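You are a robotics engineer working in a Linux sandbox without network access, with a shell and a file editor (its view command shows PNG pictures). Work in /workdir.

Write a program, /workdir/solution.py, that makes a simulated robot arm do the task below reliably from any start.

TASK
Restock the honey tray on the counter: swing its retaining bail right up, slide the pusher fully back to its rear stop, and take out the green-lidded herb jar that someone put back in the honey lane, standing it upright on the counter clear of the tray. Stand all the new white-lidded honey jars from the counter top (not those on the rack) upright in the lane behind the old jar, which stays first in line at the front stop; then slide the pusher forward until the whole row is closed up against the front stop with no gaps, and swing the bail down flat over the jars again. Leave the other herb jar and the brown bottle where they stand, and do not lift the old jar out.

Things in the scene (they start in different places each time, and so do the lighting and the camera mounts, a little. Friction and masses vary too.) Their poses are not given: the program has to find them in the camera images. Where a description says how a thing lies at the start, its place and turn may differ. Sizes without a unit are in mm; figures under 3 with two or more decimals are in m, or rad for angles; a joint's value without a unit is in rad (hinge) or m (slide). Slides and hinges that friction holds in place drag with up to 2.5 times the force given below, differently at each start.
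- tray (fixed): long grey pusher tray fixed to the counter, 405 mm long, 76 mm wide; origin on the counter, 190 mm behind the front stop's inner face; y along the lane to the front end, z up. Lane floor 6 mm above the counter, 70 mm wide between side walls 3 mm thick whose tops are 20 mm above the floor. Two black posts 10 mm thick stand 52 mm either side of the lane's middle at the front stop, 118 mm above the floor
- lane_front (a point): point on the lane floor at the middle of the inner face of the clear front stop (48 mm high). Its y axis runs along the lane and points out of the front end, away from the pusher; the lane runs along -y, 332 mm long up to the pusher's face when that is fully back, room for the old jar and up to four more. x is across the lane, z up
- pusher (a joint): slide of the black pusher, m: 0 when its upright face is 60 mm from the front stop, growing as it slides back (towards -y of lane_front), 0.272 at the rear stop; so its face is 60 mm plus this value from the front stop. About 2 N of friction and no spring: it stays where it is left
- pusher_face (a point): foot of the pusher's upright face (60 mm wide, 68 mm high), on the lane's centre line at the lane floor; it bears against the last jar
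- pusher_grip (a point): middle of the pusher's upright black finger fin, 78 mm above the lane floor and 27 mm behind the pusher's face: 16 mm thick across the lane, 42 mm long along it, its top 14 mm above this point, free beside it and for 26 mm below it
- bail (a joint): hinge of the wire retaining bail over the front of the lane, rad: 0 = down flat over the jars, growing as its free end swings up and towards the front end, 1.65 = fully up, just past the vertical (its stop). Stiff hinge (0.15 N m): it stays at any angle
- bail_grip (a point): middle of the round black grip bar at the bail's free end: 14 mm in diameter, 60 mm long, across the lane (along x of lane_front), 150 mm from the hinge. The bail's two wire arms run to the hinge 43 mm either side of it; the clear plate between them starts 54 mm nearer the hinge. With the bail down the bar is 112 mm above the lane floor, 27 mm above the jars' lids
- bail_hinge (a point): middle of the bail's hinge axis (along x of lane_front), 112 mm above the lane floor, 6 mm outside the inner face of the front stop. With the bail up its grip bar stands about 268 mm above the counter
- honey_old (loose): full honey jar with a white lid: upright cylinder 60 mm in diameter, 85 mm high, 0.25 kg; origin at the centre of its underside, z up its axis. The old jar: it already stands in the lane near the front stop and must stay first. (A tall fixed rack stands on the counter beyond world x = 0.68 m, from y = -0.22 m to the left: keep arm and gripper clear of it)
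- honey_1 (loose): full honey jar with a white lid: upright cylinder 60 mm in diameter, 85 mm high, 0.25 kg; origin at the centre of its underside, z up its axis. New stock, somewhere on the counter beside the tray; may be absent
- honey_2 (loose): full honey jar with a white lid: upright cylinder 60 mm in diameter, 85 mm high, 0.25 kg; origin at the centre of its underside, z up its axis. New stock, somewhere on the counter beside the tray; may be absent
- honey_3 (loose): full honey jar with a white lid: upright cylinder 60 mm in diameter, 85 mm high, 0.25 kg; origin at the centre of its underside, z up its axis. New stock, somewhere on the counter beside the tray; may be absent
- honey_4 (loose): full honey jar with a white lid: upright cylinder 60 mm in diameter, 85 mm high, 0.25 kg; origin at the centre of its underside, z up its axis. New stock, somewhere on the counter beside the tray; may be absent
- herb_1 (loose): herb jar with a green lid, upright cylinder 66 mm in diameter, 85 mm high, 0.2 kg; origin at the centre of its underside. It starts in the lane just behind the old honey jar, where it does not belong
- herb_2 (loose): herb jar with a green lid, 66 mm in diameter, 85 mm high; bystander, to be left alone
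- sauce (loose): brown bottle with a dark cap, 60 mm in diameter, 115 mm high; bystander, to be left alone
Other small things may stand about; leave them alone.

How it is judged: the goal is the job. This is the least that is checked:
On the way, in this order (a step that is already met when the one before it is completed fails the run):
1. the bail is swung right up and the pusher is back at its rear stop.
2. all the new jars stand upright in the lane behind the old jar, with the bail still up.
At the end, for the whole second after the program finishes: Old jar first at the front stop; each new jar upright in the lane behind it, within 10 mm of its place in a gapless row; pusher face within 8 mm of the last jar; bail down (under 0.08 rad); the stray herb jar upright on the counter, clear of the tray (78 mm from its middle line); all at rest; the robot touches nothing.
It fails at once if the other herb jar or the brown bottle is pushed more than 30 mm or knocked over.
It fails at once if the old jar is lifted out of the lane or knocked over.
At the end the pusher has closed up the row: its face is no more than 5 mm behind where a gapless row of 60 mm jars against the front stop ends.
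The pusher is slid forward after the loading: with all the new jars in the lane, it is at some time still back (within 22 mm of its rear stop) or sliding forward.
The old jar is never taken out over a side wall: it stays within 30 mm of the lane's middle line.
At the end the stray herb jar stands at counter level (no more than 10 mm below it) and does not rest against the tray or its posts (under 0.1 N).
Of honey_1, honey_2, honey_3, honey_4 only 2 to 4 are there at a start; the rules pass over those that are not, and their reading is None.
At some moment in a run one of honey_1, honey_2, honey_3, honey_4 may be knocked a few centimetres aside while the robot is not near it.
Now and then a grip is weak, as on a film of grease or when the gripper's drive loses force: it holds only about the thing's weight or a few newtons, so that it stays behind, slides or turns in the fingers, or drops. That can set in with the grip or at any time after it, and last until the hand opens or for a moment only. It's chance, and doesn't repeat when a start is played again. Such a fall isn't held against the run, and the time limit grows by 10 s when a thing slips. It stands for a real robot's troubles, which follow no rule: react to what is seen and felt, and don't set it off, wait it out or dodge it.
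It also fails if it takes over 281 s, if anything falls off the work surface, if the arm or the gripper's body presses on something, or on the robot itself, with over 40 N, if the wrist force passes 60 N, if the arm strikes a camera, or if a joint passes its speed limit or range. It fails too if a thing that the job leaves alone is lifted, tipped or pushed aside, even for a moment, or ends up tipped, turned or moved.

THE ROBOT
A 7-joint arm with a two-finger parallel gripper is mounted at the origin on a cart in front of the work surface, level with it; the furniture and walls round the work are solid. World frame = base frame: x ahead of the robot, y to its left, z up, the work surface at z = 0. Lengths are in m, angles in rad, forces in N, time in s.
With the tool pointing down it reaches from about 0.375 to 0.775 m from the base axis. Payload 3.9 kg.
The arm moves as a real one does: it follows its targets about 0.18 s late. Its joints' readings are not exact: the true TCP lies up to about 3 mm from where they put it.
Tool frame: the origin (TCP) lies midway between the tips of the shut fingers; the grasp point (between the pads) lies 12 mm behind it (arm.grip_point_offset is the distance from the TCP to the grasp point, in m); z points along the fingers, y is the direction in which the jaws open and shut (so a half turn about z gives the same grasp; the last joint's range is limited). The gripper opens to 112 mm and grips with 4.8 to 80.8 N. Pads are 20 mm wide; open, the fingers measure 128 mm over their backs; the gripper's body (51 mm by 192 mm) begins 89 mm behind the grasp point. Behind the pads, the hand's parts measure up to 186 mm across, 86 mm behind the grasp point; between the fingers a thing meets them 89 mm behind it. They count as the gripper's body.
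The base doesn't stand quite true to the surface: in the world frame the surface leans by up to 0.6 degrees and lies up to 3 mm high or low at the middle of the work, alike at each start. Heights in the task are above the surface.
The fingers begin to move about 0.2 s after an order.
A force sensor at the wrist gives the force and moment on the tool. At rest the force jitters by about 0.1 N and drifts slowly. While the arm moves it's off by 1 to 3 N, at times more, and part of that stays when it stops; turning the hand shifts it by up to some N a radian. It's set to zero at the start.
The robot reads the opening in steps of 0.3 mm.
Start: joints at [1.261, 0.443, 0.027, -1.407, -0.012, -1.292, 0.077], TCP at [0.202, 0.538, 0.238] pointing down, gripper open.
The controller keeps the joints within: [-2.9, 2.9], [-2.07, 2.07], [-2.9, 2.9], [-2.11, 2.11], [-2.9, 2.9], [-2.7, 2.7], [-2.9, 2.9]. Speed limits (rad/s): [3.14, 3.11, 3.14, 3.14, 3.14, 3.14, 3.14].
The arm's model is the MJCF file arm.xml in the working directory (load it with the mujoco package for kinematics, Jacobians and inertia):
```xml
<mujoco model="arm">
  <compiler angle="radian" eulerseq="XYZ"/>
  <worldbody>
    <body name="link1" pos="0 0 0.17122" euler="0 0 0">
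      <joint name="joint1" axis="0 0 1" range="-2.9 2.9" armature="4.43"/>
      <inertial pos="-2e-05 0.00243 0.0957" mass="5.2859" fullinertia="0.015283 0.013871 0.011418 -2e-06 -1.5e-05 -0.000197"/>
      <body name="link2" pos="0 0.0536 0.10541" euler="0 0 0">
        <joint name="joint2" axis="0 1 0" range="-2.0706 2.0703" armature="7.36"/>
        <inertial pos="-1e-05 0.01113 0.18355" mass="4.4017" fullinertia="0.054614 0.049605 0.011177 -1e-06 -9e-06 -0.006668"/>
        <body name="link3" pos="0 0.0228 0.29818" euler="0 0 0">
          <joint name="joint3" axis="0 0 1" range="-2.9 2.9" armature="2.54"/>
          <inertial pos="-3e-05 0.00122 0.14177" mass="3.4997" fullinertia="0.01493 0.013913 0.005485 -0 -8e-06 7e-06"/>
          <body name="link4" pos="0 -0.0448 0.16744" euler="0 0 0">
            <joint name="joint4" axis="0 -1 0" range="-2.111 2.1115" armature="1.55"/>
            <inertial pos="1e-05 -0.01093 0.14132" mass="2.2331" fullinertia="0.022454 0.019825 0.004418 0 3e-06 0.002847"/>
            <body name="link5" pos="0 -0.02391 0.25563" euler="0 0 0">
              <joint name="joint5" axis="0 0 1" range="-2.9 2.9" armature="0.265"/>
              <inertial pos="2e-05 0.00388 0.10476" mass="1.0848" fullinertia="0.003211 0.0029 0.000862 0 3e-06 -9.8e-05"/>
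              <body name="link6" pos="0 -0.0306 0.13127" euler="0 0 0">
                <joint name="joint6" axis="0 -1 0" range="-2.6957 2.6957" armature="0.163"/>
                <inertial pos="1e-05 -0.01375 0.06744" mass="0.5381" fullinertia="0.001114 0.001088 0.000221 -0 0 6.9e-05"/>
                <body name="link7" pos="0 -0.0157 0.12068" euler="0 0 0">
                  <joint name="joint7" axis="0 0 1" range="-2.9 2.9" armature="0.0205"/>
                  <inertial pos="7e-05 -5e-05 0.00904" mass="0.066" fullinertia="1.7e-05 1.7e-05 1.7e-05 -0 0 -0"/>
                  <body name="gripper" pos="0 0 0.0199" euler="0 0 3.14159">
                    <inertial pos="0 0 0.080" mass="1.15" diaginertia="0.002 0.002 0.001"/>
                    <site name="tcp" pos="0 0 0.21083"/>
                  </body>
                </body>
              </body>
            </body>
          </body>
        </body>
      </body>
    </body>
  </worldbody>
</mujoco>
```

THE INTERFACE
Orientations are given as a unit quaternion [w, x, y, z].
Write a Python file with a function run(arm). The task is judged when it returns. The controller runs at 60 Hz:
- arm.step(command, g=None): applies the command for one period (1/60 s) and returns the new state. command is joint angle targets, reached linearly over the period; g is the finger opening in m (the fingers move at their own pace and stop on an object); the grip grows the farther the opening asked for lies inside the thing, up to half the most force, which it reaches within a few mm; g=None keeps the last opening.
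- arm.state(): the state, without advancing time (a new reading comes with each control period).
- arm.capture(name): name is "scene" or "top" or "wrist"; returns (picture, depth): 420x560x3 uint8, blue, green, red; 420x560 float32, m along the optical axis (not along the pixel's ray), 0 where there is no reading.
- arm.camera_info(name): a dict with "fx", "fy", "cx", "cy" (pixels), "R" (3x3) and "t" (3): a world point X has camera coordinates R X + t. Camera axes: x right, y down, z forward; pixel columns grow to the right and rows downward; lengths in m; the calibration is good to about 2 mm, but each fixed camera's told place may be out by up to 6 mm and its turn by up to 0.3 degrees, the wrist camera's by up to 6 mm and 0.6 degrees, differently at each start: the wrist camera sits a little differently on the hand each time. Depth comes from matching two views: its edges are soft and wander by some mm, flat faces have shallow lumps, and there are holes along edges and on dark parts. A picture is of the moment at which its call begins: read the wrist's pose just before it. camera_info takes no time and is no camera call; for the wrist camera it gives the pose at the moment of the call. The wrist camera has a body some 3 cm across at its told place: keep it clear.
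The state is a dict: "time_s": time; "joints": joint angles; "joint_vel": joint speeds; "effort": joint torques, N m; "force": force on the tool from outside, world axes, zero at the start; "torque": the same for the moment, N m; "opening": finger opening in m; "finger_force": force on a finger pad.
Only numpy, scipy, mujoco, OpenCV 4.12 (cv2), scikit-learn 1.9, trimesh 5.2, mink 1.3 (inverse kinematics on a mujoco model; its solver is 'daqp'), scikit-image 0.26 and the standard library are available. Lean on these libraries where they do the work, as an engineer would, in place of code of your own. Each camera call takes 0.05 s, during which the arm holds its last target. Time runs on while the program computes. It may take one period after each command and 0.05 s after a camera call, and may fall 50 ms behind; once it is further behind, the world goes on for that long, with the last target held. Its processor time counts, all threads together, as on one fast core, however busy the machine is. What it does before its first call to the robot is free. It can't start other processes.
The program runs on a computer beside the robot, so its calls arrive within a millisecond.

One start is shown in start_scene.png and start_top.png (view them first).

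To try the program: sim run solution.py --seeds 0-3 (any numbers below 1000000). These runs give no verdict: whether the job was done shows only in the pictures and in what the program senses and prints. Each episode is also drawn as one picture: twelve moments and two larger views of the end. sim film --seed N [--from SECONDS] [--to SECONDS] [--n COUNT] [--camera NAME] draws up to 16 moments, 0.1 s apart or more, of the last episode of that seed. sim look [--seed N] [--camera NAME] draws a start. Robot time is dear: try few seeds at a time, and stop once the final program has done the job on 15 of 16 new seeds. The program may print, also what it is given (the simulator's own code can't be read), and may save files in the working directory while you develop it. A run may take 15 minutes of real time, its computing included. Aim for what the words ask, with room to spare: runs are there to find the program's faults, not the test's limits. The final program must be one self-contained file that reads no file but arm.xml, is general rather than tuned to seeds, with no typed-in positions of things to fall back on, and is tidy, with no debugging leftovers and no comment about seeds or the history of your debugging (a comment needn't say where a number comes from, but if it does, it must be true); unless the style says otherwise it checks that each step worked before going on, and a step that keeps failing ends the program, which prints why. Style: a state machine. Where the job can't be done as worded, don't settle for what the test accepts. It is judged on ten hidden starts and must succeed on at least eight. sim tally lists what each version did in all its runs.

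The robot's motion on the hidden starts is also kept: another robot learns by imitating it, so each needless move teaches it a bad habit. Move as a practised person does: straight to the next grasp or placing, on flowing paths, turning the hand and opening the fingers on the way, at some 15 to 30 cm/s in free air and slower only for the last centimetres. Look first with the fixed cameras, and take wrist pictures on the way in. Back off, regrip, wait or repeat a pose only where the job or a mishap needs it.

View /workdir/start_scene.png

View /workdir/start_top.png

```bash
cd /workdir; ls -la; cat arm.xml; sim --help; sim run --help; sim film --help; sim look --help; nproc; free -g
```

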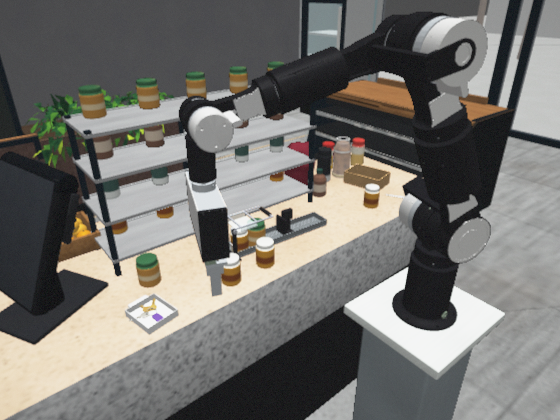

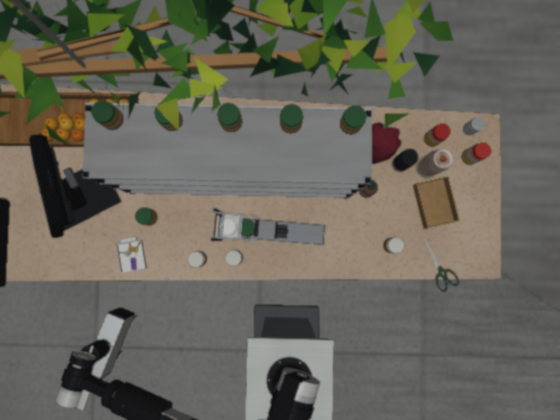

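```text
total 632
drwxr-xr-x  3 agent agent   4096 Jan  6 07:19 .
drwxr-xr-x 23 root  root    4096 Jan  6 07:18 ..
-rw-r--r--  1 agent agent   2406 Jan  1  1970 arm.xml
drwxr-xr-x  2 agent agent   4096 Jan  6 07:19 pics
-rw-r--r--  1 agent agent 373020 Jan  1  1970 start_scene.png
-rw-r--r--  1 agent agent 250495 Jan  1  1970 start_top.png
<mujoco model="arm">
  <compiler angle="radian" eulerseq="XYZ"/>
  <worldbody>
    <body name="link1" pos="0 0 0.17122" euler="0 0 0">
      <joint name="joint1" axis="0 0 1" range="-2.9 2.9" armature="4.43"/>
      <inertial pos="-2e-05 0.00243 0.0957" mass="5.2859" fullinertia="0.015283 0.013871 0.011418 -2e-06 -1.5e-05 -0.000197"/>
      <body name="link2" pos="0 0.0536 0.10541" euler="0 0 0">
        <joint name="joint2" axis="0 1 0" range="-2.0706 2.0703" armature="7.36"/>
        <inertial pos="-1e-05 0.01113 0.18355" mass="4.4017" fullinertia="0.054614 0.049605 0.011177 -1e-06 -9e-06 -0.006668"/>
        <body name="link3" pos="0 0.0228 0.29818" euler="0 0 0">
          <joint name="joint3" axis="0 0 1" range="-2.9 2.9" armature="2.54"/>
          <inertial pos="-3e-05 0.00122 0.14177" mass="3.4997" fullinertia="0.01493 0.013913 0.005485 -0 -8e-06 7e-06"/>
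          <body name="link4" pos="0 -0.0448 0.16744" euler="0 0 0">
            <joint name="joint4" axis="0 -1 0" range="-2.111 2.1115" armature="1.55"/>
            <inertial pos="1e-05 -0.01093 0.14132" mass="2.2331" fullinertia="0.022454 0.019825 0.004418 0 3e-06 0.002847"/>
            <body name="link5" pos="0 -0.02391 0.25563" euler="0 0 0">
              <joint name="joint5" axis="0 0 1" range="-2.9 2.9" armature="0.265"/>
              <inertial pos="2e-05 0.00388 0.10476" mass="1.0848" fullinertia="0.003211 0.0029 0.000862 0 3e-06 -9.8e-05"/>
              <body name="link6" pos="0 -0.0306 0.13127" euler="0 0 0">
                <joint name="joint6" axis="0 -1 0" range="-2.6957 2.6957" armature="0.163"/>
                <inertial pos="1e-05 -0.01375 0.06744" mass="0.5381" fullinertia="0.001114 0.001088 0.000221 -0 0 6.9e-05"/>
                <body name="link7" pos="0 -0.0157 0.12068" euler="0 0 0">
                  <joint name="joint7" axis="0 0 1" range="-2.9 2.9" armature="0.0205"/>
                  <inertial pos="7e-05 -5e-05 0.00904" mass="0.066" fullinertia="1.7e-05 1.7e-05 1.7e-05 -0 0 -0"/>
                  <body name="gripper" pos="0 0 0.0199" euler="0 0 3.14159">
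                    <inertial pos="0 0 0.080" mass="1.15" diaginertia="0.002 0.002 0.001"/>
                    <site name="tcp" pos="0 0 0.21083"/>
                  </body>
                </body>
              </body>
            </body>
          </body>
        </body>
      </body>
    </body>
  </worldbody>
</mujoco>usage: sim [-h] {run,look,film,tally} ...

positional arguments:
  {run,look,film,tally}

options:
  -h, --help            show this help message and exit
usage: sim run [-h] [--seeds SEEDS] [--film] program

positional arguments:
  program

options:
  -h, --help     show this help message and exit
  --seeds SEEDS
  --film
usage: sim film [-h] [--seed SEED] [--from START] [--to STOP] [--n N]
                [--camera CAMERA]

options:
  -h, --help       show this help message and exit
  --seed SEED
  --from START
  --to STOP
  --n N
  --camera CAMERA
usage: sim look [-h] [--seed SEED] [--camera CAMERA]

options:
  -h, --help       show this help message and exit
  --seed SEED
  --camera CAMERA
4
               total        used        free      shared  buff/cache   available
Mem:               7           0           6           0           0           7
Swap:              0           0           0
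```

```bash
cd /workdir; mkdir -p data; cat > cap.py <<'E'
import numpy as np, pickle, os, glob
def run(arm):
    d={}
    for n in ('scene','top','wrist'):
        d[n]=(arm.capture(n),arm.camera_info(n))
    d['top2']=(arm.capture('top'),arm.camera_info('top'))
    d['state']=arm.state()
    import hashlib
    h=hashlib.md5(d['top'][0][0].tobytes()).hexdigest()[:6]
    pickle.dump(d,open(f'data/cap_{h}.pkl','wb'))
    print(h,[a for a in dir(arm) if not a.startswith('_')], arm.grip_point_offset)
    for n in ('scene','top','wrist'):
        c=d[n][1]; R=np.array(c['R']);print(n,c['fx'],c['cx'],c['cy'],(-R.T@np.array(c['t'])).round(3),R.round(3).tolist())
    print(d['state'])
E
time sim run cap.py --seeds 0-7; ls pics data
```

```text
seed 0: ran (1.5 s)
  peaks (forces smoothed over 0.04 s; joint_speed as a share of its limit): {'wrist_N': 0.04, 'joint_speed': 0.0}
  printed:
    e49769 ['Unreachable', 'camera_info', 'capture', 'grip_point_offset', 'state', 'step'] 0.0115
    scene 422.5420467006928 277.1970368923554 208.04643591523467 [-0.435  0.859  0.792] [[-0.644, -0.765, -0.015], [-0.36, 0.32, -0.877], [0.675, -0.559, -0.481]]
    top 485.8066494957592 273.21784582555546 218.81445551870155 [0.505 0.086 1.826] [[0.003, -1.0, 0.008], [-0.999, -0.003, -0.047], [0.047, -0.008, -0.999]]
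    wrist 333.4519318834021 284.1945496870641 209.75764318870017 [0.231 0.601 0.429] [[0.936, -0.351, -0.002], [-0.342, -0.913, 0.223], [-0.08, -0.209, -0.975]]
    {'time_s': 0.2, 'joints': array([ 1.26091672,  0.44350659,  0.02748333, -1.4080305 , -0.01210481,
           -1.29160625,  0.07699303]), 'joint_vel': array([ 0.00079278, -0.00082024,  0.0011234 ,  0.00038418, -0.00087522,
           -0.00084609,  0.00027655]), 'effort': array([ -0.17714002, -32.4900447 ,  -1.52209785,  13.02198651,
            -0.76004462,   0.03566296,   0.04891717]), 'force': array([-0.14718933, -0.01623396, -0.10043439]), 'torque': array([ 0.00425963, -0.00451417,  0.01122283]), 'finger_force': 0.0, 'opening': 0.11214400000000001}
seed 1: ran (1.5 s)
  peaks (forces smoothed over 0.04 s; joint_speed as a share of its limit): {'wrist_N': 0.04, 'joint_speed': 0.0}
  printed:
    ab5dcb ['Unreachable', 'camera_info', 'capture', 'grip_point_offset', 'state', 'step'] 0.0115
    scene 422.5420467006928 277.1970368923554 208.04643591523467 [-0.419  0.877  0.795] [[-0.618, -0.786, 0.005], [-0.38, 0.294, -0.877], [0.688, -0.544, -0.48]]
    top 485.8066494957592 273.21784582555546 218.81445551870155 [0.505 0.076 1.822] [[-0.019, -1.0, 0.011], [-0.999, 0.019, -0.029], [0.029, -0.011, -1.0]]
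    wrist 333.4519318834021 284.1945496870641 209.75764318870017 [0.231 0.601 0.429] [[0.936, -0.351, -0.002], [-0.342, -0.913, 0.223], [-0.08, -0.209, -0.975]]
    {'time_s': 0.2, 'joints': array([ 1.26090608,  0.44352713,  0.02748204, -1.40802873, -0.01209787,
           -1.29160518,  0.07700403]), 'joint_vel': array([-0.00024164,  0.00023056, -0.00011595, -0.00041865, -0.00017064,
           -0.00039377,  0.00056684]), 'effort': array([-2.15525165e-01, -3.25360606e+01, -1.44637826e+00,  1.30517105e+01,
           -8.10146288e-01,  3.67595818e-02,  2.05494403e-02]), 'force': array([-0.04853963, -0.04032883, -0.05350018]), 'torque': array([ 0.0036925 , -0.00459191,  0.00118236]), 'finger_force': 0.0, 'opening': 0.11214400000000001}
seed 2: ran (1.5 s)
  peaks (forces smoothed over 0.04 s; joint_speed as a share of its limit): {'wrist_N': 0.04, 'joint_speed': 0.0}
  printed:
    494d8f ['Unreachable', 'camera_info', 'capture', 'grip_point_offset', 'state', 'step'] 0.0115
    scene 422.5420467006928 277.1970368923554 208.04643591523467 [-0.44   0.859  0.801] [[-0.624, -0.782, 0.011], [-0.384, 0.295, -0.875], [0.681, -0.55, -0.484]]
    top 485.8066494957592 273.21784582555546 218.81445551870155 [0.492 0.068 1.851] [[-0.029, -1.0, 0.003], [-0.998, 0.029, -0.046], [0.046, -0.004, -0.999]]
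    wrist 333.4519318834021 284.1945496870641 209.75764318870017 [0.231 0.601 0.429] [[0.936, -0.351, -0.002], [-0.342, -0.913, 0.223], [-0.08, -0.209, -0.975]]
    {'time_s': 0.2, 'joints': array([ 1.26091406,  0.44352266,  0.0274882 , -1.40801174, -0.01209384,
           -1.29160775,  0.07700057]), 'joint_vel': array([ 0.0007588 , -0.00054275,  0.00046059,  0.00017318, -0.0007617 ,
           -0.00075622, -0.00010682]), 'effort': array([-2.76319346e-01, -3.24593059e+01, -1.46458436e+00,  1.30374750e+01,
           -7.24366750e-01,  1.94153560e-02,  6.52108229e-02]), 'force': array([-0.08062824, -0.09454006, -0.09776705]), 'torque': array([-0.00326408, -0.0052705 , -0.00554377]), 'finger_force': 0.0, 'opening': 0.11214400000000001}
seed 3: ran (1.5 s)
  peaks (forces smoothed over 0.04 s; joint_speed as a share of its limit): {'wrist_N': 0.04, 'joint_speed': 0.0}
  printed:
    9eca5f ['Unreachable', 'camera_info', 'capture', 'grip_point_offset', 'state', 'step'] 0.0115
    scene 422.5420467006928 277.1970368923554 208.04643591523467 [-0.43   0.87   0.805] [[-0.61, -0.792, 0.031], [-0.396, 0.271, -0.877], [0.687, -0.547, -0.479]]
    top 485.8066494957592 273.21784582555546 218.81445551870155 [0.507 0.068 1.845] [[-0.013, -1.0, 0.006], [-0.999, 0.012, -0.035], [0.035, -0.006, -0.999]]
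    wrist 333.4519318834021 284.1945496870641 209.75764318870017 [0.231 0.601 0.429] [[0.936, -0.351, -0.002], [-0.342, -0.913, 0.223], [-0.08, -0.209, -0.975]]
    {'time_s': 0.2, 'joints': array([ 1.26090487,  0.44352113,  0.02748235, -1.40803284, -0.01210067,
           -1.29159557,  0.07699934]), 'joint_vel': array([-9.67374742e-04,  7.66258551e-05, -4.17453753e-04,  3.53029818e-05,
           -5.95249487e-04, -2.01629922e-03,  1.63346885e-04]), 'effort': array([-2.16619363e-01, -3.25367538e+01, -1.49455156e+00,  1.29594699e+01,
           -7.87099902e-01, -2.39884518e-02, -8.30981614e-02]), 'force': array([ 0.00649648, -0.0940141 ,  0.08034796]), 'torque': array([ 0.00200709, -0.00115797,  0.0061385 ]), 'finger_force': 0.0, 'opening': 0.11214400000000001}
seed 4: ran (1.5 s)
  peaks (forces smoothed over 0.04 s; joint_speed as a share of its limit): {'wrist_N': 0.04, 'joint_speed': 0.0}
  printed:
    1df32f ['Unreachable', 'camera_info', 'capture', 'grip_point_offset', 'state', 'step'] 0.0115
    scene 422.5420467006928 277.1970368923554 208.04643591523467 [-0.424  0.882  0.816] [[-0.627, -0.779, 0.018], [-0.391, 0.295, -0.872], [0.674, -0.553, -0.49]]
    top 485.8066494957592 273.21784582555546 218.81445551870155 [0.507 0.075 1.818] [[-0.032, -0.999, 0.011], [-0.998, 0.032, -0.05], [0.05, -0.012, -0.999]]
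    wrist 333.4519318834021 284.1945496870641 209.75764318870017 [0.231 0.601 0.429] [[0.936, -0.351, -0.002], [-0.342, -0.913, 0.223], [-0.08, -0.209, -0.975]]
    {'time_s': 0.2, 'joints': array([ 1.26090607,  0.44351488,  0.02749374, -1.40801601, -0.01210049,
           -1.29159675,  0.0769969 ]), 'joint_vel': array([ 1.15294604e-03,  1.10939119e-04, -9.87398427e-05, -8.61198722e-05,
           -2.85262119e-04, -2.79720633e-03,  1.18350808e-03]), 'effort': array([-2.34447325e-01, -3.24504948e+01, -1.52595951e+00,  1.30600556e+01,
           -7.83666358e-01,  1.12051083e-01, -8.52712527e-03]), 'force': array([ 0.07098948,  0.00732557, -0.06536586]), 'torque': array([-0.00046414, -0.00345405, -0.00470213]), 'finger_force': 0.0, 'opening': 0.11214400000000001}
seed 5: ran (1.5 s)
  peaks (forces smoothed over 0.04 s; joint_speed as a share of its limit): {'wrist_N': 0.04, 'joint_speed': 0.0}
  printed:
    1bfae2 ['Unreachable', 'camera_info', 'capture', 'grip_point_offset', 'state', 'step'] 0.0115
    scene 422.5420467006928 277.1970368923554 208.04643591523467 [-0.43   0.887  0.795] [[-0.621, -0.784, 0.0], [-0.361, 0.286, -0.888], [0.696, -0.551, -0.46]]
    top 485.8066494957592 273.21784582555546 218.81445551870155 [0.481 0.074 1.85 ] [[-0.02, -1.0, 0.009], [-0.998, 0.02, -0.055], [0.055, -0.01, -0.998]]
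    wrist 333.4519318834021 284.1945496870641 209.75764318870017 [0.231 0.601 0.429] [[0.936, -0.351, -0.002], [-0.342, -0.913, 0.223], [-0.08, -0.209, -0.975]]
    {'time_s': 0.2, 'joints': array([ 1.26092367,  0.44351686,  0.02747816, -1.40802208, -0.01210989,
           -1.29159421,  0.07701118]), 'joint_vel': array([-4.83508860e-04,  3.40561842e-05,  5.71973381e-05,  9.38817534e-04,
           -6.59727041e-04, -7.19516854e-04, -1.76239458e-05]), 'effort': array([-1.05395569e-01, -3.24542541e+01, -1.64450621e+00,  1.30644634e+01,
           -8.08409372e-01,  9.19762289e-03,  2.86011472e-03]), 'force': array([-0.04228674, -0.05994143,  0.14645261]), 'torque': array([-0.00114315, -0.0047232 ,  0.00083176]), 'finger_force': 0.0, 'opening': 0.11214400000000001}
seed 6: ran (1.5 s)
  peaks (forces smoothed over 0.04 s; joint_speed as a share of its limit): {'wrist_N': 0.04, 'joint_speed': 0.0}
  printed:
    2c94b3 ['Unreachable', 'camera_info', 'capture', 'grip_point_offset', 'state', 'step'] 0.0115
    scene 422.5420467006928 277.1970368923554 208.04643591523467 [-0.418  0.887  0.818] [[-0.635, -0.773, -0.012], [-0.363, 0.312, -0.878], [0.682, -0.553, -0.478]]
    top 485.8066494957592 273.21784582555546 218.81445551870155 [0.489 0.057 1.847] [[0.025, -1.0, 0.005], [-0.999, -0.025, -0.044], [0.044, -0.004, -0.999]]
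    wrist 333.4519318834021 284.1945496870641 209.75764318870017 [0.231 0.601 0.429] [[0.936, -0.351, -0.002], [-0.342, -0.913, 0.223], [-0.08, -0.209, -0.975]]
    {'time_s': 0.2, 'joints': array([ 1.26091027,  0.4435302 ,  0.02748026, -1.40803333, -0.01209445,
           -1.29160955,  0.0769936 ]), 'joint_vel': array([-0.00031903,  0.00113334,  0.00072806,  0.00079685,  0.00098572,
           -0.00063351,  0.000138  ]), 'effort': array([-1.89395659e-01, -3.24830560e+01, -1.51673750e+00,  1.29961768e+01,
           -6.94444247e-01, -1.91203929e-02,  2.76476853e-02]), 'force': array([ 0.03354909, -0.05892299, -0.07934254]), 'torque': array([-0.00084673,  0.01012577,  0.00252901]), 'finger_force': 0.0, 'opening': 0.11214400000000001}
seed 7: ran (1.5 s)
  peaks (forces smoothed over 0.04 s; joint_speed as a share of its limit): {'wrist_N': 0.04, 'joint_speed': 0.0}
  printed:
    a8882e ['Unreachable', 'camera_info', 'capture', 'grip_point_offset', 'state', 'step'] 0.0115
    scene 422.5420467006928 277.1970368923554 208.04643591523467 [-0.449  0.865  0.791] [[-0.625, -0.78, -0.002], [-0.356, 0.287, -0.889], [0.694, -0.555, -0.457]]
    top 485.8066494957592 273.21784582555546 218.81445551870155 [0.506 0.086 1.817] [[-0.014, -0.999, 0.029], [-0.999, 0.013, -0.034], [0.033, -0.029, -0.999]]
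    wrist 333.4519318834021 284.1945496870641 209.75764318870017 [0.231 0.601 0.429] [[0.936, -0.351, -0.002], [-0.342, -0.913, 0.223], [-0.08, -0.209, -0.975]]
    {'time_s': 0.2, 'joints': array([ 1.26091111,  0.44351907,  0.02749508, -1.40803293, -0.01210545,
           -1.29159829,  0.07700521]), 'joint_vel': array([ 6.28429797e-05,  1.33034347e-03,  4.41845099e-04, -1.08192661e-04,
           -2.63544699e-04, -2.73153844e-04,  6.40187587e-04]), 'effort': array([-2.28482983e-01, -3.25586689e+01, -1.58824980e+00,  1.31307321e+01,
           -7.52720282e-01, -1.71560329e-03,  4.46449160e-02]), 'force': array([-0.03162713, -0.15447462,  0.10115289]), 'torque': array([-0.00287544, -0.00608955,  0.0047345 ]), 'finger_force': 0.0, 'opening': 0.11214400000000001}
8 run
data:
cap_1bfae2.pkl
cap_1df32f.pkl
cap_2c94b3.pkl
cap_494d8f.pkl
cap_9eca5f.pkl
cap_a8882e.pkl
cap_ab5dcb.pkl
cap_e49769.pkl

pics:

real	0m8.617s
user	0m0.025s
sys	0m0.000s
```

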